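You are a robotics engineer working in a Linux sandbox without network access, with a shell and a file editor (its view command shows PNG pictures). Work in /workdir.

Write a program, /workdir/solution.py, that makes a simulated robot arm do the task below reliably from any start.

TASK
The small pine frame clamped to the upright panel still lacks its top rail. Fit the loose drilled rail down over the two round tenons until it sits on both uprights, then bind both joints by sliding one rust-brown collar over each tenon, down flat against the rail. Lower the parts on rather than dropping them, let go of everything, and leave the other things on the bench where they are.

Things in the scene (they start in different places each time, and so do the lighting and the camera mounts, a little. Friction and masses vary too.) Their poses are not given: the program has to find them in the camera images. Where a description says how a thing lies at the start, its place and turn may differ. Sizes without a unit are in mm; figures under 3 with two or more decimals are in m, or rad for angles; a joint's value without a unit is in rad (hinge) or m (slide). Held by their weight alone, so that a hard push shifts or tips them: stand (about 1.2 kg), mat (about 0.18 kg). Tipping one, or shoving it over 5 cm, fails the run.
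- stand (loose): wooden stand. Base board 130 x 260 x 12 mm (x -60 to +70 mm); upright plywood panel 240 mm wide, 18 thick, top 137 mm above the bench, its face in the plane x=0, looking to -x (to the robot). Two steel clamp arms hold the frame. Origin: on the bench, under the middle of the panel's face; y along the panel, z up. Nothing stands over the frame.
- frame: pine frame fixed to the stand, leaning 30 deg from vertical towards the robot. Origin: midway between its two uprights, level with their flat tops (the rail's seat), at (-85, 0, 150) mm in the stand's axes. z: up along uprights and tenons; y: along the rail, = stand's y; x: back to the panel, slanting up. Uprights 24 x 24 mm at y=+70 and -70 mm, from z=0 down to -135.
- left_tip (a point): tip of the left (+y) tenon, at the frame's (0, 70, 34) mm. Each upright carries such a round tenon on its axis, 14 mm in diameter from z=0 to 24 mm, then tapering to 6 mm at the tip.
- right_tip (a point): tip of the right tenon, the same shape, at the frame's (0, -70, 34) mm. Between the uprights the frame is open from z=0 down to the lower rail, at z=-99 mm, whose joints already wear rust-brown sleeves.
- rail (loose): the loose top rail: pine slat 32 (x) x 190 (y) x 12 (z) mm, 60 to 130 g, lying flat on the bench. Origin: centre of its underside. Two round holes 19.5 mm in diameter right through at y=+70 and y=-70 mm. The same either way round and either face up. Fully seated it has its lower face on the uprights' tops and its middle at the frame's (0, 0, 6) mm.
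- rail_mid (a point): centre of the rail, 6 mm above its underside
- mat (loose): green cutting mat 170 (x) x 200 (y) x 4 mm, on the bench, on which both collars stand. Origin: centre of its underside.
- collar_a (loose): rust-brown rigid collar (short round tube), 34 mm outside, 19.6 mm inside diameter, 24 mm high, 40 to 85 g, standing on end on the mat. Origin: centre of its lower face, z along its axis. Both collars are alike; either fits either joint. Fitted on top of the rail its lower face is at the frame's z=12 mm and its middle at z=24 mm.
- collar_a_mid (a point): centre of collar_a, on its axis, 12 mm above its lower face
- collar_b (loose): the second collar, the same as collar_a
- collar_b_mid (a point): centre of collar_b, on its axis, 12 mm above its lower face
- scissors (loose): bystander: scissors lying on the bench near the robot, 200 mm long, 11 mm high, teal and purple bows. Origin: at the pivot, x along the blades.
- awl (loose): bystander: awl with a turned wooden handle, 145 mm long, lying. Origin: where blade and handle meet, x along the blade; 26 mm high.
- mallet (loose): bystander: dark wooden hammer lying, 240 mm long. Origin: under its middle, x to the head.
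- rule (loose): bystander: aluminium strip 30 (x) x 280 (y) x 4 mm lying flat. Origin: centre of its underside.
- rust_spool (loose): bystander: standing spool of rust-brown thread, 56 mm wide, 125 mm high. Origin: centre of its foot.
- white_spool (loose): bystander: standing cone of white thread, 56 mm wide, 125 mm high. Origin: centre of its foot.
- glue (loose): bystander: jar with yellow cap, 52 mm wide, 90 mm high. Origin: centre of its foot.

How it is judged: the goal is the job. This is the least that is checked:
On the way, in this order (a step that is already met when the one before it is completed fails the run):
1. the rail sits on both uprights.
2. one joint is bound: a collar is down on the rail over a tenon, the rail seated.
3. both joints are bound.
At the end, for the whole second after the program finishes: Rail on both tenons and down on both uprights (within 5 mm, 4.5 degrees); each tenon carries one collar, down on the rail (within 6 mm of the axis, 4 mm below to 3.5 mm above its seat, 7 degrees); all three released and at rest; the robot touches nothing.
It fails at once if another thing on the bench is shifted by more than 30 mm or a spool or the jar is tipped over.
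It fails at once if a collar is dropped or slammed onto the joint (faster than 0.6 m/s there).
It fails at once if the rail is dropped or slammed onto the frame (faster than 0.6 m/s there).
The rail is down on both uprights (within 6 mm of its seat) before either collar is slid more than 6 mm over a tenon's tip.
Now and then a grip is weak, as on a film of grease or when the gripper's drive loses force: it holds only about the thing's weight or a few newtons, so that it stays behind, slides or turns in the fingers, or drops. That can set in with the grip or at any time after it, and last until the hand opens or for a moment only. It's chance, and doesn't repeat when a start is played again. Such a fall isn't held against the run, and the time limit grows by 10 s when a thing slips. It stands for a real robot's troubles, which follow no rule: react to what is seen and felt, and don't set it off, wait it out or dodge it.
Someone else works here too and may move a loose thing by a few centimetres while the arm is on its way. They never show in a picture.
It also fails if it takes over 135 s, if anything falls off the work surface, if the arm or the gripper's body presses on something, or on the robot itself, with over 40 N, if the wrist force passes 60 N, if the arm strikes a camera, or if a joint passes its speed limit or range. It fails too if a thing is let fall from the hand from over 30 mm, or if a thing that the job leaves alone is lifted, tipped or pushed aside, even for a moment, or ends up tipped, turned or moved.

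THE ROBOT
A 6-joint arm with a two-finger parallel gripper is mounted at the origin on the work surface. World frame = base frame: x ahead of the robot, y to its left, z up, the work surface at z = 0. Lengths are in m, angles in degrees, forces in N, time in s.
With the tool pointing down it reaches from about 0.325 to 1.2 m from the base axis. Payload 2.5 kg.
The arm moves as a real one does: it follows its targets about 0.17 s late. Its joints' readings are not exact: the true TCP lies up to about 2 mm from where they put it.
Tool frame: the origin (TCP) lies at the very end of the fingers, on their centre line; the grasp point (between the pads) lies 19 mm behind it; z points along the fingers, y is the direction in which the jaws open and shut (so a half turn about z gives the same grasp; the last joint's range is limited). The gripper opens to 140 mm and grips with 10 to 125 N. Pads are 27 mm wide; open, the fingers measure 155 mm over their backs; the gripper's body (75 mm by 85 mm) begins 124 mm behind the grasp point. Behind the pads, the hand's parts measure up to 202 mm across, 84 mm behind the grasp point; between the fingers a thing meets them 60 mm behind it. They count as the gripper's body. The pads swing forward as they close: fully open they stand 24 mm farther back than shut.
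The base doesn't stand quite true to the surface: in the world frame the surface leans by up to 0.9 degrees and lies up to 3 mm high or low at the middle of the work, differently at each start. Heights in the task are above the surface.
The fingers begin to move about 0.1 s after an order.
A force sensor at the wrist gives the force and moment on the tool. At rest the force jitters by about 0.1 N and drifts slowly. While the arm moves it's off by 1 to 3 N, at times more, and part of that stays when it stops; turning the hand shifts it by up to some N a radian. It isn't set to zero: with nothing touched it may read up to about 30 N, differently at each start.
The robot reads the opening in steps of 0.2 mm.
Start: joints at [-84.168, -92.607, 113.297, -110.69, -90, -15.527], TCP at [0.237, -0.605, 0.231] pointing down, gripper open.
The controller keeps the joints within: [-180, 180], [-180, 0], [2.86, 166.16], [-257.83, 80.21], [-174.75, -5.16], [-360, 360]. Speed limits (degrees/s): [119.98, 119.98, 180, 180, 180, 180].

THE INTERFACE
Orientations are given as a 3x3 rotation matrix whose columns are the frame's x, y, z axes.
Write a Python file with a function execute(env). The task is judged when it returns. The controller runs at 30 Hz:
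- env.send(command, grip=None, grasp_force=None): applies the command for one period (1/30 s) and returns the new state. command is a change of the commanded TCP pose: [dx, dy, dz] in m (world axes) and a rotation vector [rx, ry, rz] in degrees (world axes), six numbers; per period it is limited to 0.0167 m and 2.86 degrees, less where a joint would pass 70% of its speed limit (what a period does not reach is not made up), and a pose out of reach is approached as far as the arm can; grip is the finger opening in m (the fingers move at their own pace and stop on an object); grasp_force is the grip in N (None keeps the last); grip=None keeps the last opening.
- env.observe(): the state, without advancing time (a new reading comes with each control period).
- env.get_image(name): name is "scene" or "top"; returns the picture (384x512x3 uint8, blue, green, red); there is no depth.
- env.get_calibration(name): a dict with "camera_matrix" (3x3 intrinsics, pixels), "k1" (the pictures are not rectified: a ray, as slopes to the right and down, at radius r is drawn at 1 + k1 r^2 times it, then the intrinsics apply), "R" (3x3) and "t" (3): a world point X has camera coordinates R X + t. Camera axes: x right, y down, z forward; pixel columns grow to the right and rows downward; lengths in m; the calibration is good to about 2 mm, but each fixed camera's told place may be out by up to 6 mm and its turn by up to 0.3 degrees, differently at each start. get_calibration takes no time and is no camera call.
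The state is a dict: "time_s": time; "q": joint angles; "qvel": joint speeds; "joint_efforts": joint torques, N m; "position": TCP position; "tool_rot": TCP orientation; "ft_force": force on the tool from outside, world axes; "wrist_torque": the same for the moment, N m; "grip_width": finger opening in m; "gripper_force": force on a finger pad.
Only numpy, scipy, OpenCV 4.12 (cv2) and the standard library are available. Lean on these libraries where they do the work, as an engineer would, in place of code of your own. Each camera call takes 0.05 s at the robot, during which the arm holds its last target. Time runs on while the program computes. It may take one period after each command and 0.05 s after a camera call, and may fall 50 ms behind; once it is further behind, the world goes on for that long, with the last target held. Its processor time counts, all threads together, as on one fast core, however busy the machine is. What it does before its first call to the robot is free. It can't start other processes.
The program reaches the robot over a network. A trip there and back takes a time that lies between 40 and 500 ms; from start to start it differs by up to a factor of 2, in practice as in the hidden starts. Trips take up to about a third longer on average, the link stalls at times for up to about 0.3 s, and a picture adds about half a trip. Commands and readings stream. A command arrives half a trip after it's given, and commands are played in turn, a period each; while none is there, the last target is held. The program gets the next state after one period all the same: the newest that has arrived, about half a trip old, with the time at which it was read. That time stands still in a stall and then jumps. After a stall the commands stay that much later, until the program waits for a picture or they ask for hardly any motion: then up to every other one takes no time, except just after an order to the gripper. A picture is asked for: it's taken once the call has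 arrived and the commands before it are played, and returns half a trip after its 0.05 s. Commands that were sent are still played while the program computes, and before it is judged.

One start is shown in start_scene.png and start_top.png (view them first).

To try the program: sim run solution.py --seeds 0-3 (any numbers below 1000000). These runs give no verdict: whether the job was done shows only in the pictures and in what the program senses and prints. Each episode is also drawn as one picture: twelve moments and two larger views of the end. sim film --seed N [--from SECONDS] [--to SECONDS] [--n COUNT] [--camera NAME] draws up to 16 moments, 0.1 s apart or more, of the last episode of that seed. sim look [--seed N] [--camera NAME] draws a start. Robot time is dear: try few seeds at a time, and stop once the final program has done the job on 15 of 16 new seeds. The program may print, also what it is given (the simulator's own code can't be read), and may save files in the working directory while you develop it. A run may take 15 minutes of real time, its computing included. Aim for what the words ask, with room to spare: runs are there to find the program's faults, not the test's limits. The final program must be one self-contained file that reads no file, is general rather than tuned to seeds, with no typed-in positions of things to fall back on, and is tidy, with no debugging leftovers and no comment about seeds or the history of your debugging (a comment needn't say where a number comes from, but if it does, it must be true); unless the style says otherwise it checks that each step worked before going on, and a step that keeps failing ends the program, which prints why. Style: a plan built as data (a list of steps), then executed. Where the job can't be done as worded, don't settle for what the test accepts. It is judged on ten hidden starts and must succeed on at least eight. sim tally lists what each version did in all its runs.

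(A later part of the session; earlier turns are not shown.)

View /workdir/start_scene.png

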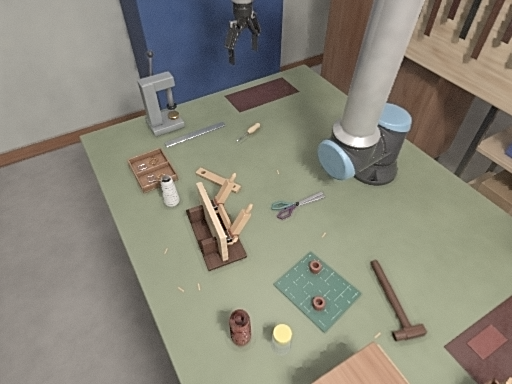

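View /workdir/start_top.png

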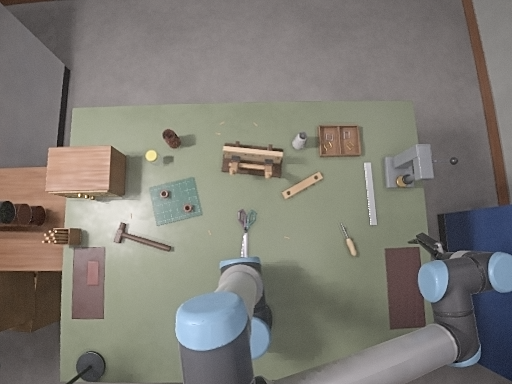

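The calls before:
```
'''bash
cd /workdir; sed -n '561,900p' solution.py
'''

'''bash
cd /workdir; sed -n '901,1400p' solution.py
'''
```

```text
                pull += gain @ gradient
                jacobians.append(jacobian)
            step = np.linalg.solve(information, pull)
            self.mean += step
            if not softness and np.abs(np.array(jacobians) @ step / spread(0.25, 0.5)).max() < 1:
                break
        self.covariance = inv((information + information.T) / 2)

    def scorer(self, look, name, cameras=None):
        """Function that rates a stack of poses of a body in its parent against the pictures:
        it returns their likeness and how many whole views' worth of the body is in sight."""
        parent = self.bodies[name].parent
        weights = PAD_WEIGHTS if name == "hand" else WOOD_WEIGHTS
        patterns = [(Pattern(look.views[camera], weights, self.backdrops[camera],
                             *self._in_camera(camera, name)),
                     self.relative(parent, camera)) for camera in cameras or look.views]

        def score(poses):
            batches = np.array_split(poses, len(poses) // 500 + 1)
            likeness, sight = np.stack([np.hstack([pattern.compare(to_camera @ b) for b in batches])
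                                        for pattern, to_camera in patterns], 1)
            return (likeness * sight).sum(0) / (sight.sum(0) + 0.1), sight.sum(0)
        return score

    def search(self, look, name, trials, steps):
        """The best of some trial poses of a body in its parent, improved within about the
        spacing `steps` (a twist) of the trials, and its likeness."""
        score = self.scorer(look, name)
        random = np.random.default_rng(0)
        likeness = score(trials)[0]
        for scale, leaders in ((0.6, 8), (0.3, 3), (0.15, 1)):
            best = trials[np.argsort(-likeness)[:leaders]]
            twists = random.normal(size=(240 // leaders, 6)) * steps * scale
            trials = np.vstack([best] + [nudged_many(b, twists) for b in best])
            likeness = score(trials)[0]
        return trials[likeness.argmax()], likeness.max()

    def likeness(self, look, name, cameras=None):
        here = self.relative(name, self.bodies[name].parent)
        return [value[0] for value in self.scorer(look, name, cameras)(here[None])]

    def misfit(self, look, name):
        """How much of the brightness on and round a body its drawing leaves unexplained."""
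        errors = np.concatenate([view.align(*self._in_camera(camera, name), 0)[2]
                                 for camera, view in look.views.items()])
        return np.log1p(errors ** 2).mean() if len(errors) else np.inf

    def calibrate(self, look):
        """Correct both cameras by where they show the finger pads."""
        start = np.zeros_like(self.mean)
        for camera in CAMERAS:
            eye = self.pose(camera)
            shifts = grid(span(18 * MM, 2 * MM), span(18 * MM, 2 * MM), 0) @ eye[:3, :3].T
            trials = nudged_many(look.tool, np.pad(shifts, ((0, 0), (0, 3))))
            likeness = self.scorer(look, "hand", [camera])(trials)[0]
            if likeness.max() < 0.55:
                raise StepFailed(f"the {camera} camera does not show the finger pads")
            start[self.slot[camera]][:3] = -shifts[likeness.argmax()]
        self.refine(look, ["hand"], start)

    def felt_height(self, name, height, raised):
        """Update the filter with the height of a body's origin, as found by touch. The body may
        be about `raised` above the bench, on something else."""
        own_height = self.slot[name].start + 2
        self.covariance[own_height, own_height] += raised ** 2
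        row, error = self._jacobian(None, name)[2], height - self.pose(name)[2, 3]
        gain = self.covariance @ row / (row @ self.covariance @ row + (0.5 * MM) ** 2)
        self.mean += gain * error
        self.covariance -= np.outer(gain, row @ self.covariance)

    def learn_backdrops(self, look):
        """Keep the pictures with the arm and all known things painted out."""
        for camera, view in look.views.items():
            covered = view.arm.astype(np.uint8)
            solids, at, others = self._in_camera(camera, "hand")
            for solids, at in [(solids, at), *others]:
                for solid in solids:
                    corners = view.lens.pixels(carried(at, solid.points)).round().astype(np.int32)
                    cv2.fillConvexPoly(covered, cv2.convexHull(corners), 1)
            covered = grown(covered, 4)
            surroundings = filled(view.soft, ~covered, 5)
            surroundings[surroundings[..., 1] < 100] = COLOURS["bench"]   # too far in to be filled
            self.backdrops[camera] = np.where(covered[..., None], surroundings, view.soft)

    def take(self, pictures, tool, opening):
        links = arm_posture(tool[None])[1]
        look = Look(tool, opening, {name: View(self.lenses[name], picture, links, inv(self.pose(name)))
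                                    for name, picture in pictures.items()})
        self.pose_hand(look)
        return look


# ---------------------------------------------------------------- finding things

WORK_LOW, WORK_HIGH = np.array([0.1, -0.65]), np.array([0.92, 0.65])   # bench within reach
# Least likeness that counts as seeing a thing: in full view, and among the frame or the pads.
LIKELY, LIKELY_IF_SCREENED = 0.6, 0.42
IN_SIGHT = {"stand": 0.3, "rail": 0.45, "collar": 0.5}   # least share of a view's worth
UNMOVED = 8 * MM
FALLEN_MISFIT = {"rail": 0.75, "collar": 1.0}   # as a share of the misfit at rest; less means fallen

# How far a pose may be off, in the parent's axes.
ON_BENCH = {"stand": spread((20, 20, 0.3), (0.1, 0.1, 15)),
            "rail": spread((20, 20, 0.3), (0.1, 0.1, 15)),
            "collar": spread((10, 10, 1.5), (0.1, 0.1, 3))}
ASKEW = spread((20, 20, 6), (5, 5, 15))
FALLEN = spread((10, 10, 2.5), (0.1, 0.1, 15))
IN_HAND = spread((1.2, 0.3, 1.3), (0.3, 1, 0.3))
SLIPPED = spread((5, 0.3, 5), (0.3, 6, 0.3))
ON_TENON = spread((1.5, 1.5, 3), 1.5)

# Poses at the bench's origin; the collar's is between those on the mat and off it.
AT_REST = {"stand": pose(), "rail": pose(6 * MM * Z), "collar": pose(15.5 * MM * Z)}
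ON_ITS_SIDE = pose(18.5 * MM * Z, np.pi / 2 * Y)
SEARCH_STEP = {"stand": 12 * MM, "rail": 9 * MM, "collar": 5 * MM}
SEARCH_YAWS = {"stand": span(56, 8) * DEG, "rail": span(90, 7.5) * DEG, "collar": np.zeros(1)}
REDDISH_POINT = {"stand": (9 * MM, 0, 0.137), "rail": (0, 0, 0), "collar": (0, 0, 0)}


def kind(name):
    return name.split("_")[0]


def seen_likeness(scene, look, name):
    """A thing's likeness, or 0 if too little of it is in sight."""
    likeness, sight = scene.likeness(look, name)
    return likeness * (sight >= IN_SIGHT[kind(name)])


def fit(scene, look, name, parent, start, trials, steps, deviations):
    """Put a thing at the best of the trial poses in `parent`, where it must look much as it
    would at `start`, and fit it. Returns its likeness."""
    for _ in range(2):
        scene.place(name, parent, start, deviations)
        start = scene.search(look, name, trials, steps)[0]
        trials, steps = start[None], steps / 2
    scene.place(name, parent, start, deviations)
    scene.refine(look, [name])
    return seen_likeness(scene, look, name)


def promising(scene, look, name, points):
    """Which points look redder than the backdrop in some picture and are not in another collar."""
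    result = np.zeros(len(points), bool)
    for camera, view in look.views.items():
        pixels = view.lens.pixels(carried(scene.relative("bench", camera), points))
        u, v = np.clip(pixels.round().astype(int), 0, PICTURE_SIZE - 1).T
        result |= (view.soft - scene.backdrops[camera])[v, u, 1] > 7
    for other in ("collar_a", "collar_b"):
        if other != name and scene.knows(other):
            result &= norm(points - scene.relative(other, "bench")[:3, 3], axis=1) > 30 * MM
    return result


def fit_on_bench(scene, look, name, radius=None):
    """Fit a thing within `radius` of its last place, or at rest anywhere on the bench."""
    step, yaws = SEARCH_STEP[kind(name)], SEARCH_YAWS[kind(name)]
    if radius is None:
        start = moved(AT_REST[kind(name)], (*(WORK_LOW + WORK_HIGH) / 2, 0))
        reach = (WORK_HIGH - WORK_LOW) / 2
    else:
        start = scene.relative(name, "bench")
        reach, yaws = (radius, radius), yaws[np.abs(yaws) < 35 * DEG]
    twists = grid(span(reach[0], step), span(reach[1], step), 0, 0, 0, 0)
    points = carried(start, np.array(REDDISH_POINT[kind(name)])) + twists[:, :3]
    twists = twists[promising(scene, look, name, points) | ~twists.any(1)]
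    trials = nudged_many(start, (twists[:, None] + grid(0, 0, 0, 0, 0, yaws)).reshape(-1, 6))
    steps = np.array([step, step, 0, 0, 0, np.ptp(yaws) / len(yaws)])
    return fit(scene, look, name, "bench", start, trials, steps, ON_BENCH[kind(name)])


def fit_askew(scene, look, near):
    """Fit the rail as lying partly on something else."""
    twists = grid(span(8, 4) * MM, span(8, 4) * MM, np.arange(0, 24, 4) * MM, span(12, 4) * DEG, 0, 0)
    fit(scene, look, "rail", "bench", near, near @ nudged_many(np.eye(4), twists), spread(2, 2), ASKEW)


def fit_on_its_side(scene, look, name, near):
    """Fit a collar as lying on its side."""
    shifts, options = grid(span(8, 2) * MM, span(8, 2) * MM, 0, 0, 0, 0), []
    for yaw in np.arange(0, 180, 30) * DEG:
        start = pose((*near[:2, 3], 0), yaw * Z) @ ON_ITS_SIDE
        trials = nudged_many(start, shifts)
        scene.place(name, "bench", start, FALLEN)
        scene.place(name, "bench", trials[scene.scorer(look, name)(trials)[0].argmax()], FALLEN)
        before = scene.backup()
        scene.refine(look, [name])
        options.append((scene.misfit(look, name) - scene.likeness(look, name)[0], scene.backup()))
        scene.restore(before)
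    scene.restore(min(options, key=lambda option: option[0])[1])


def is_upright(scene, name):
    return abs(scene.pose(name)[2, 2]) > 0.7


def find_on_bench(scene, look, name, radius=None, may_have_fallen=False):
    """Find a thing on the bench. Returns whether it was seen; if not, the scene stays as it was."""
    before, last_place = scene.backup(), scene.pose(name) if radius else None
    likeness = fit_on_bench(scene, look, name, radius)
    unmoved = radius and norm((scene.pose(name) - last_place)[:3, 3]) < UNMOVED
    if may_have_fallen and (name == "rail" or not unmoved) and is_upright(scene, name):
        near, misfit, at_rest = scene.relative(name, "bench"), scene.misfit(look, name), scene.backup()
        scene.restore(before)
        if name == "rail":
            fit_askew(scene, look, near)
        else:
            fit_on_its_side(scene, look, name, near)
        if scene.misfit(look, name) < misfit * FALLEN_MISFIT[kind(name)]:
            likeness = seen_likeness(scene, look, name)
        else:
            scene.restore(at_rest)
    if likeness < LIKELY:
        scene.restore(before)
    return likeness >= LIKELY


def find_in_hand(scene, look, name):
    """Find a held part. A collar is mostly hidden by the pads, so it is taken to sit as it was
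    grasped unless the pictures clearly say otherwise."""
    start, before = scene.relative(name, "hand"), scene.backup()
    scene.refine(look, [name, "hand"])
    as_grasped, firm = scene.likeness(look, name)[0], scene.backup()
    scene.restore(before)
    scene.refine(look, ["hand"])
    turns = span(40, 5) * DEG if name == "rail" else 0
    trials = nudged_many(start, grid(span(21, 3) * MM, 0, span(15, 3) * MM, 0, turns, 0))
    slipped = fit(scene, look, name, "hand", start, trials, spread((3, 0, 3), (0, 5, 0)), SLIPPED)
    sunk = -look.tool[2, :3] @ (scene.relative(name, "hand") - start)[:3, 3]
    if slipped > as_grasped + (-0.03 if name == "rail" or sunk > 2 * MM else 0.06):
        return slipped > LIKELY_IF_SCREENED
    scene.restore(firm)
    return as_grasped > LIKELY_IF_SCREENED


def find_on_frame(scene, look, name, seat):
    """Find a part on its seat, stuck on the way down to it, or hanging on one tenon."""
    before = scene.backup()
    tilts = span(12, 4) * DEG if name == "rail" else 0
    trials = [nudged_many(np.eye(4), grid(0, 0, np.arange(0, 36, 4) * MM, tilts, 0, 0))]
    if name == "rail":
        swings = nudged_many(np.eye(4), grid(0, 0, 0, (-0.1, 0, 0.1), 0, span(180, 3) * DEG))
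        trials += [pose(y * Y) @ swings @ pose(-y * Y) for y in TENON_Y.values()]
    steps = spread(1, 1) * (name == "rail")
    likeness = fit(scene, look, name, "frame", seat, seat @ np.vstack(trials), steps, ON_TENON)
    seen = likeness >= (LIKELY if name == "rail" else LIKELY_IF_SCREENED)
    if not seen:
        scene.restore(before)
    return seen


# ---------------------------------------------------------------- motion

RATE = 30
GRIP_FORCE = 15     # N; light enough for a part to slide in the pads before anything is harmed
TRAVEL_SPEED, CREEP_SPEED, TURN_SPEED = 0.42, 0.004, 80 * DEG
JOINT_SHARE = 0.58  # of the joints' speed limits; the controller cuts commands short at 0.7


def trajectory(start, waypoints, speed):
    """One pose per control period along straight lines through the waypoints, with rounded
    corners and within the speed limits."""
    corners = np.array([np.zeros(6)] + [twist_between(start, w) for w in waypoints])
    twists = np.vstack([np.linspace(a, b, 40) for a, b in zip(corners, corners[1:])])
    joints = arm_posture(nudged_many(start, twists))[0]
    if not ((joints > JOINT_RANGE[:, 0]) & (joints < JOINT_RANGE[:, 1])).all():
        raise StepFailed("the way leads out of the arm's reach")
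    change = np.diff(twists, axis=0)
    turning = np.abs(np.diff(np.unwrap(joints, axis=0), axis=0)) / (JOINT_SHARE * JOINT_SPEED)
    durations = np.c_[norm(change[:, :3], axis=1) / speed,
                      norm(change[:, 3:], axis=1) / TURN_SPEED, turning].max(1)
    times = np.r_[0, np.cumsum(durations + 1e-9)]
    window = 7 if speed > 0.15 else 3
    clock = np.arange(1 - window, np.ceil(times[-1] * RATE) + window) / RATE
    twists = np.array([np.interp(clock, times, column) for column in twists.T]).T
    for _ in range(2):
        twists = uniform_filter1d(twists, window, axis=0, mode="nearest")
    return nudged_many(start, twists)


class Robot:
    """Streams commands and keeps track of the pose that they add up to."""

    def __init__(self, env):
        self.env = env
        self.state = env.observe()
        self.target = self.tool
        self.forces = deque([self.state["ft_force"]], maxlen=6)
        self.opening = self.width
        self.held_width = None

    @property
    def tool(self):
        return pose_from(self.state["tool_rot"], self.state["position"])

    @property
    def width(self):
        return self.state["grip_width"]

    @property
    def holding(self):
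        """Whether the fingers are still as far apart as when they closed on a part."""
        return self.held_width is not None and abs(self.width - self.held_width) < 4 * MM

    def force(self, readings):
        return np.mean(list(self.forces)[-readings:], axis=0)

    def effort(self, goal):
        """The turn needed to get to a pose, plus a penalty for winding up the last joint."""
        wrist = self.state["q"][5] * DEG
        wrist += (arm_posture(goal[None])[0][0, 5] - wrist + np.pi) % (2 * np.pi) - np.pi
        return norm(twist_between(self.target, goal)[3:]) + 3 * np.fmax(abs(wrist) - 220 * DEG, 0)

    def send(self, target):
        twist = twist_between(self.target, target)
        self.state = self.env.send(np.r_[twist[:3], twist[3:] / DEG], self.opening, GRIP_FORCE)
        self.target = target
        self.forces.append(self.state["ft_force"])

    def wait(self, seconds, until=lambda: False):
        """Hold still for at most `seconds`. Returns whether `until` came true."""
        for _ in range(round(seconds * RATE)):
            self.send(self.target)
            if until():
                return True
        return False

    def settle(self):
        """Wait for the readings to reach the target. If they come to rest elsewhere, a command
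        was cut short, and the target is where they are."""
        def still():
            return np.abs(self.state["qvel"]).max() < 0.4

        def arrived():
            return still() and np.abs(twist_between(self.tool, self.target) / spread(0.4, 0.1)).max() < 1
        if not self.wait(1.5, arrived) and still():
            self.target = self.tool

    def move(self, *waypoints, speed=TRAVEL_SPEED, until=lambda: False):
        """Move through the waypoints. Returns whether `until` came true and ended the move."""
```

```text
        for target in trajectory(self.target, waypoints, speed):
            self.send(target)
            if until():
                return True
        return False

    def feel(self, goal, speed, limit):
        """Move to `goal` unless the force changes by `limit` or the grip changes. In that case
        go back to where it happened, since the commands run ahead of the readings. Returns
        whether the goal was reached."""
        before, holding = self.force(6), self.holding

        def disturbed():
            return norm(self.force(3) - before) > limit or self.holding != holding
        if self.move(goal, speed=speed, until=disturbed):
            self.move(self.tool, speed=0.1)
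            return False
        return True

    def touch(self, direction, distance, lead, limit):
        """Creep along `direction` until the force against it rises by `limit`, and go back to
        where it did. The commands stay within `lead` of the readings, which bounds the force
        however late the readings are. Returns whether something was touched."""
        start, before = self.target, self.force(6)
        for _ in range(20 * RATE):
            self.send(moved(self.target, direction * np.clip(
                lead - (self.target - self.tool)[:3, 3] @ direction, 0, CREEP_SPEED / RATE)))
            if (before - self.force(2)) @ direction > limit:
                self.send(moved(start, direction * ((self.tool - start)[:3, 3] @ direction)))
                return True
            if (self.target - start)[:3, 3] @ direction > distance:
                break
        return False

    def open(self, opening):
        self.opening, self.held_width = opening, None
        if not self.wait(2.5, lambda: abs(self.width - opening) < 2 * MM):
            raise StepFailed("the fingers do not open")

    def close(self):
        """Close the fingers and return the width at which they stop."""
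        start, widths = self.width, deque(maxlen=5)

        def stopped():
            widths.append((self.state["time_s"], self.width))
            times, values = np.array(widths).T
            return values[0] < start - 2 * MM and np.ptp(values) < 0.5 * MM and np.ptp(times) > 0.1
        self.opening = 0.0
        self.wait(3, stopped)
        self.held_width = self.width
        return self.held_width


# ---------------------------------------------------------------- grasps and seats

GRASP_OPENING = 66 * MM
SAFE_HEIGHT = 0.24      # of the TCP, above all that stands on the bench
HOVER = 50 * MM         # above a grasp, while looking
LOOK_GAP = 24 * MM      # between a held part and the tenons' tips, while looking
WIDTH = {"rail": 31.5 * MM, "collar": 33 * MM}   # as the fingers read it
HALF_HEIGHT = {"rail": 6 * MM, "collar": 12 * MM}
DOWN = pose(turn=np.pi * X)
HALF_TURN = pose(turn=np.pi * Z)

# Turns about z that leave a part as it was.
TURNS = {"rail": [np.eye(4), HALF_TURN],
         "collar": [pose(turn=yaw * DEG * Z) for yaw in range(0, 360, 10)]}
# Poses of the tool in the part's axes, each with a cost.
ACROSS_RAIL = pose(-3 * MM * Z, np.pi / 2 * Z) @ DOWN
FROM_THE_SIDE = pose((-9 * MM, 0, 6 * MM), np.pi / 2 * Y) @ DOWN
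GRASPS = {"rail": [(ACROSS_RAIL, 0), (moved(ACROSS_RAIL, 28 * MM * Y), 1.5)],
          "collar": [(pose(-4 * MM * Z) @ DOWN, 0),
                     (FROM_THE_SIDE, 1), (FROM_THE_SIDE @ HALF_TURN, 1)]}

# Seats, in the frame's axes.
RAIL_SEAT = pose(6 * MM * Z)
LEFT_SEAT = pose((0, TENON_Y["left"], 24 * MM))
RIGHT_SEAT = pose((0, TENON_Y["right"], 24 * MM))


def reachable(tool):
    joints = arm_posture(tool[None])[0][0]
    inside = (joints > JOINT_RANGE[:, 0] + 5 * DEG) & (joints < JOINT_RANGE[:, 1] - 5 * DEG)
    return inside.all() and joints[2] < 153 * DEG   # further bent, the wrist nears the shoulder


def hand_points(opening):
    """Points all over the hand, in tool axes."""
    points = np.vstack([np.linspace(a, b, 5) for solid in hand_model(opening)
                        for a, b in combinations(solid.points, 2)])
    cell = np.where(points[:, 2:] > -0.1, 0.01, 0.03)
    return points[np.unique(np.c_[points // cell, cell], axis=0, return_index=True)[1]]


OPEN_HAND = hand_points(GRASP_OPENING)


def clearance(scene, points, ignore):
    """About the least distance from some points to the known things."""
    least = np.inf
    for name, body in scene.bodies.items():
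        if name not in ("hand", ignore) and body.solids and scene.knows(name):
            local = carried(inv(scene.pose(name)), points).T
            for solid in body.solids:
                least = min(least, (solid.planes[:, :3] @ local + solid.planes[:, 3:]).max(0).min())
    return least


def clutter_map(scene):
    """Per pixel of the top camera, how much of the bench round it is taken by other things."""
    backdrop = scene.backdrops["top"].clip(0, 255).astype(np.uint8)
    odd = np.dstack([cv2.absdiff(channel, cv2.medianBlur(channel, 21))
                     for channel in cv2.split(backdrop)]) > (40, 4)
    return blur(odd.any(2).astype(np.float32), 1.5)


def way_out(scene, name):
    """Direction in which a part comes free."""
    return scene.pose("frame")[:3, 2] if scene.bodies[name].parent == "frame" else Z


def towards_camera(scene, point):
    """Level direction from a point to the oblique camera."""
    direction = (scene.pose("scene")[:3, 3] - point) * (1, 1, 0)
    return direction / norm(direction)


def hover_over(scene, name, tool):
    """Where to look from before a grasp: above it, and clear of the oblique camera's view."""
    return moved(tool, HOVER * way_out(scene, name) - 30 * MM * towards_camera(scene, tool[:3, 3]))


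def choose_grasp(job, name):
    """A turn of the part and a grasp that leave room round the hand and are quick to reach.
    Best with the jaws closing along the camera's view, in which the part's place is least sure."""
    scene, options = job.scene, []
    part, out = scene.pose(name), way_out(scene, name)
    for flip, turn, (grasp, cost) in product((np.eye(4), DOWN), TURNS[kind(name)], GRASPS[kind(name)]):
        turned = part @ flip @ turn
        tool = turned @ grasp
        if tool[:3, 2] @ out < -0.9:
            cost += (job.robot.effort(tool) + 30 * (1 + tool[:3, 2] @ out) + 2 * turned[0, 2]
                     + 2 * abs(tool[:3, 0] @ towards_camera(scene, tool[:3, 3])))
            options.append((cost, tool, flip @ turn, grasp))
    clutter, best_cost, best = clutter_map(scene), np.inf, None
    for cost, tool, turn, grasp in sorted(options, key=lambda option: option[0]):
        if cost >= best_cost:
            break
        hover = hover_over(scene, name, tool)
        way = [tool, hover, moved(hover, 80 * MM * Z)]
        if not all(map(reachable, way)):
            continue
        room = clearance(scene, np.vstack([carried(at, OPEN_HAND) for at in way]), name)
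        fingers = carried(inv(scene.pose("top")) @ tool, grid((-12, 0, 12), span(42, 7), 0) * MM)
        u, v = np.clip(scene.lenses["top"].pixels(fingers).round().astype(int), 0, PICTURE_SIZE - 1).T
        cost += 200 * max(25 * MM - room, 0) + 15 * clutter[v, u].mean()
        if room > 3 * MM and cost < best_cost:
            best_cost, best = cost, (turn, grasp)
    if best is None:
        raise StepFailed(f"there is no room to grasp {name}")
    return best


def seated_tool(job, name, seat):
    """Tool pose that puts the held part on its seat. Of the equal ones, that which keeps the
    hand upright and its jaws along the rail, so that the cameras look in between the pads."""
    scene = job.scene
    seat = scene.pose("frame") @ seat
    to_tool = inv(scene.pose(name)) @ scene.bodies["hand"].anchor

    def cost(tool):
        return 10 * tool[2, 2] + 2 * abs(tool[:3, 1] @ seat[:3, 0]) + 0.5 * job.robot.effort(tool)
    return min((seat @ turn @ to_tool for turn in TURNS[kind(name)]), key=cost)


def entry_height(name, seat):
    """How far above its seat a part's lower face is level with the tenons' tips."""
    return TENON_LENGTH + HALF_HEIGHT[kind(name)] - seat[2, 3]


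def is_seated(scene, name, seat):
    if scene.bodies[name].parent != "frame":
        return False
    offset = inv(seat) @ scene.relative(name, "frame")
    return (norm(offset[:2, 3]) < 8 * MM and abs(offset[2, 3]) < 5 * MM
            and abs(offset[2, 1]) < np.sin((4 if name == "rail" else 10) * DEG))


# ---------------------------------------------------------------- the job

class Job:
    """What the steps share."""

    def __init__(self, env):
        self.env = env
        self.robot = Robot(env)
        self.scene = Scene({name: env.get_calibration(name) for name in CAMERAS})
        self.home = self.robot.tool     # out of both cameras' way
        self.fitted = set()             # parts that were seen on their seats
        self.shown_at = []              # where the pads have been shown to the cameras
        self.picked_at = None           # tool pose of the last grasp on the bench
        self.picked_from = None         # the part's pose on the bench before that grasp
        self.touched_at = []            # where the bench has been felt
        self.has_slipped = False
        self.overview = self.look()

    @property
    def axis(self):
        """Direction of the tenons."""
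        return self.scene.pose("frame")[:3, 2]

    def look(self):
        self.robot.wait(0.25)
        pictures = {name: self.env.get_image(name) for name in CAMERAS}
        self.robot.settle()
        return self.scene.take(pictures, self.robot.tool, self.robot.width)

    def travel(self, goal, approach=Z):
        """Go to `goal` over the top of everything, coming down along the line `approach`."""
        here, waypoints = self.robot.target, [goal]
        if norm((goal - here)[:2, 3]) > 80 * MM or norm(twist_between(here, goal)[3:]) > 45 * DEG:
            waypoints = [moved(here, Z * max(SAFE_HEIGHT - here[2, 3], 0)),
                         moved(goal, approach * max(SAFE_HEIGHT - goal[2, 3], 0) / approach[2]),
                         goal]
        self.robot.move(*waypoints)

    def find_stand(self, look):
        if not find_on_bench(self.scene, look, "stand", radius=60 * MM):
            raise StepFailed("the stand is not to be seen")

    def check_grip(self, name):
        if not self.robot.holding:
            self.has_slipped = True
            raise StepFailed(f"{name} has slipped")


def calibrate(job, side):
    """Show the shut pads to both cameras on one side of the bench, against a plain background
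    and askew to the rows of pixels."""
    around_pads = grid(span(24, 8), (-16, 0, 16), np.arange(-48, 17, 8)) * MM

    def unfitness(tool):
        total = 40 * abs(abs(tool[1, 3]) - 0.2)
        total += 100 * sum(norm((tool - shown)[:3, 3]) < 60 * MM for shown in job.shown_at)
        for camera, view in job.overview.views.items():
            pixels = view.lens.pixels(carried(inv(job.scene.pose(camera)) @ tool, around_pads))
            behind = cv2.remap(view.image, pixels[None].astype(np.float32), None, cv2.INTER_LINEAR)[0]
            plain = np.median(behind[:, 0]), COLOURS["bench"][1]
            total += np.abs(behind - plain).mean(0) @ PAD_WEIGHTS + max(100 - plain[0], 0)
        return total

    spots = [pose((x, y, SAFE_HEIGHT - 0.015), yaw * DEG * Z)
             @ pose(turn=-58 * DEG * Y) @ DOWN @ pose(turn=np.pi / 2 * Z)
             for x, y, yaw in grid(np.linspace(0.56, 0.72, 6),
                                   np.linspace(0.1, 0.38, 8) * np.sign(TENON_Y[side]), (-20, 20))]
    job.shown_at.append(min(filter(reachable, spots), key=unfitness))
    job.robot.opening = 0.0
    job.travel(job.shown_at[-1])
    job.scene.calibrate(job.look())


def survey(job):
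    """Find the stand and the loose parts in pictures that the arm is out of."""
    if job.overview is None:
        job.travel(job.home)
        job.overview = job.look()
    look, job.overview = job.overview, None
    job.scene.pose_hand(look)
    for name in ("stand", "rail", "collar_a", "collar_b"):
        if not find_on_bench(job.scene, look, name):
            raise StepFailed(f"{name} is not to be seen")
    job.scene.learn_backdrops(look)


def empty_hand(job, name):
    """After a grasp that went wrong: set down what is left in the hand where it was picked up.
    The part is expected there if the hand is there, and is lost otherwise."""
    robot = job.robot
    robot.wait(0.3)
    if robot.width > 5 * MM:
        job.travel(moved(job.picked_at, 70 * MM * Z))
        robot.settle()
        robot.feel(moved(job.picked_at, 2 * MM * Z), speed=0.03, limit=8)
        robot.settle()
        robot.open(GRASP_OPENING)
        robot.move(moved(robot.target, HOVER * Z), speed=0.15)
    if norm((robot.target - job.picked_at)[:2, 3]) < UNMOVED:
        job.scene.place(name, "bench", job.picked_from, ON_BENCH[kind(name)])
    else:
        job.scene.forget(name)


def search_for(job, name, seat):
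    """Find a part that has got away: from here if it shows well, else with the arm out of the way."""
    scene = job.scene
    for from_home in (False, True):
        if from_home:
            job.travel(job.home)
        look = job.look()
        job.find_stand(look)
        if find_on_frame(scene, look, name, seat):
            return
        if find_on_bench(scene, look, name, may_have_fallen=True):
            likeness, sight = scene.likeness(look, name)
            if from_home or (likeness > 0.68 and (sight > 1.6 or is_upright(scene, name))):
                return
            scene.forget(name)
    raise StepFailed(f"{name} is not to be seen")


def approach(job, name, seat):
    """Go over a part and look again, until it is found where it was expected."""
    scene, seen_from_home = job.scene, False
    for _ in range(5):
        before = scene.pose(name)
        turn, grasp = choose_grasp(job, name)
        job.travel(hover_over(scene, name, before @ turn @ grasp))
        look = job.look()
        scene.refine(look, ["hand"])
        sight = scene.likeness(look, name)[1]
        hidden = sight < IN_SIGHT[kind(name)] + 0.1
        if hidden and seen_from_home:
            return
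        if hidden:
            job.travel(job.home)
            look, seen_from_home = job.look(), True
        if scene.bodies[name].parent == "frame":
            seen = find_on_frame(scene, look, name, seat)
        else:
            seen = find_on_bench(scene, look, name, 70 * MM, may_have_fallen=name != "rail" or job.has_slipped)
        if not seen:
            scene.forget(name)
            raise StepFailed(f"{name} is no longer where it was")
        if not hidden and norm((scene.pose(name) - before)[:3, 3]) < UNMOVED:
            return
    raise StepFailed(f"{name} does not stay in its place")


def feel_bench(job, tool):
    """Put the open fingers down on the bench astride the rail: it is too thin to be grasped by
    the height that the cameras give. After a fall it may lie on something flat."""
    robot, raised = job.robot, 8 * MM * job.has_slipped
    robot.move(moved(tool, 30 * MM * Z), moved(tool, (4 * MM + raised) * Z), speed=0.08)
    robot.settle()
    robot.wait(0.2)
    if not robot.touch(-Z, 20 * MM + raised, lead=1 * MM, limit=1.5):
        robot.move(moved(tool, HOVER * Z), speed=0.1)
        raise StepFailed("the fingers do not reach the bench")
    job.touched_at.append(tool)
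    underside = robot.target[2, 3] + pad_setback(GRASP_OPENING)
    job.scene.felt_height("rail", underside + HALF_HEIGHT["rail"], raised)


def pick(job, name, seat):
    """Find a part, grasp it and lift it clear."""
    robot, scene = job.robot, job.scene
    if robot.held_width is not None:
        empty_hand(job, name)
    robot.opening, robot.held_width = GRASP_OPENING, None
    if not scene.knows(name):
        search_for(job, name, seat)
    if not is_seated(scene, name, seat):
        approach(job, name, seat)
    if is_seated(scene, name, seat):
        job.fitted.add(name)    # it slid home by itself
        return
    turn, grasp = choose_grasp(job, name)
    tool, out = scene.pose(name) @ turn @ grasp, way_out(scene, name)
    if (name == "rail" and scene.relative(name, "bench")[2, 3] < HALF_HEIGHT["rail"] + 3 * MM
            and all(norm((tool - felt)[:2, 3]) > 60 * MM for felt in job.touched_at)):
        feel_bench(job, tool)
        tool = scene.pose(name) @ turn @ grasp
        robot.move(tool, speed=0.05)
    else:
        robot.move(moved(tool, 32 * MM * out), tool, speed=0.08)
    robot.settle()
    width = robot.close()
    if abs(width - WIDTH[kind(name)]) > 3 * MM:
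        robot.open(GRASP_OPENING)
        robot.move(moved(tool, HOVER * out), hover_over(scene, name, tool), speed=0.1)
        scene.forget(name)
        raise StepFailed(f"the fingers closed to {width / MM:.0f} mm, not on {name}")
    if scene.bodies[name].parent == "bench":
        job.picked_at, job.picked_from = tool, scene.relative(name, "bench")
    scene.place(name, "hand", inv(grasp), IN_HAND)
    robot.move(moved(tool, HOVER * out), speed=0.12)
    robot.settle()
    job.check_grip(name)


def line_up(job, name, seat):
    """Hold the part over its seat, and look where the stand is and how the part sits in the hand."""
    scene = job.scene
    for _ in range(4):
        job.check_grip(name)
        before = seated_tool(job, name, seat)
        job.travel(moved(before, (entry_height(name, seat) + LOOK_GAP) * job.axis), job.axis)
        look = job.look()
        job.check_grip(name)
        job.find_stand(look)
        if not find_in_hand(scene, look, name):
            raise StepFailed(f"{name} is not to be seen in the hand")
        change = twist_between(before, seated_tool(job, name, seat))
        if np.abs(change / spread(8, 8)).max() < 1:
            return
    raise StepFailed(f"{name} does not come to rest over its seat")


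def lower(job, name, seat):
    """Slide the part down the tenons until it is felt to sit."""
    robot, axis = job.robot, job.axis
    seated, entry = seated_tool(job, name, seat), entry_height(name, seat)
    if name != "rail":
        # Pads that reach below a collar meet the rail first.
        pads = carried(inv(job.scene.relative(name, "hand")), grid((-13.5, 13.5), 0, (0, -40)) * MM)
        pads_first = max(-HALF_HEIGHT["collar"] - pads[:, 2].min(), 0)
        seated, entry = moved(seated, pads_first * axis), entry - pads_first

    robot.move(moved(seated, (entry + 14 * MM) * axis), moved(seated, (entry + 5 * MM) * axis),
               speed=0.06, until=lambda: not robot.holding)
    touched = not (robot.holding and robot.feel(moved(seated, 5 * MM * axis), speed=0.018, limit=5))
    if not touched:
        robot.settle()
        touched = robot.touch(-axis, 11 * MM, lead=1.3 * MM, limit=1.5)
    robot.settle()
    height = (robot.target - seated)[:3, 3] @ axis
    if robot.holding and touched and height < 10 * MM:
        return
    robot.wait(0.3)
    if name != "rail" and robot.width < 17 * MM:
        robot.open(GRASP_OPENING)   # the fingers are empty, or have closed on the tenon
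        job.scene.forget(name)
    robot.move(moved(seated, (entry + LOOK_GAP) * axis), speed=0.06)
    job.check_grip(name)
    raise StepFailed(f"{name} was {'stopped' if touched else 'not felt'} at {height / MM:.0f} mm")


def let_go(job, name, seat):
    """Open the fingers, draw back, and look whether the part sits as it should."""
    robot, scene = job.robot, job.scene
    robot.open(WIDTH[kind(name)] + 20 * MM)
    scene.place(name, "frame", seat, ON_TENON)
    clear = moved(robot.target, 40 * MM * job.axis)
    robot.move(clear, moved(clear, 50 * MM * Z), speed=0.15)
    look = job.look()
    if not (find_on_bench(scene, look, "stand", radius=24 * MM)
            and find_on_frame(scene, look, name, seat) and is_seated(scene, name, seat)):
        scene.forget(name)
        raise StepFailed(f"{name} is not seen on its seat")
    job.fitted.add(name)


# ---------------------------------------------------------------- the plan

@dataclass
class Step:
    action: Callable
    subject: str = ""
    arguments: tuple = ()
    back: int = 0       # how many steps to go back after a failure
    tries: int = 5


def fitting(name, seat):
    return [Step(pick, name, (name, seat)),
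            Step(line_up, name, (name, seat), back=1),
            Step(lower, name, (name, seat), back=1),
            Step(let_go, name, (name, seat), back=3)]


PLAN = [
    Step(calibrate, "right side", ("right",)),
    Step(calibrate, "left side", ("left",)),
    Step(survey, "bench"),
    *fitting("rail", RAIL_SEAT),
    *fitting("collar_a", LEFT_SEAT),
    *fitting("collar_b", RIGHT_SEAT),
]


def execute(env):
    cv2.setNumThreads(1)
    job = Job(env)
    failures = [0] * len(PLAN)
    index = 0
    while index < len(PLAN):
        step = PLAN[index]
        label = f"{step.action.__name__} ({step.subject})"
        try:
            if step.subject not in job.fitted:
                step.action(job, *step.arguments)
                print(f"{job.robot.state['time_s']:5.1f} s  {label}: done")
            index += 1
        except StepFailed as reason:
            print(f"{job.robot.state['time_s']:5.1f} s  {label} failed: {reason}")
            failures[index] += 1
            if failures[index] >= step.tries:
                print(f"Giving up after {step.tries} failures of {label}: {reason}")
                return
            index -= step.back
```

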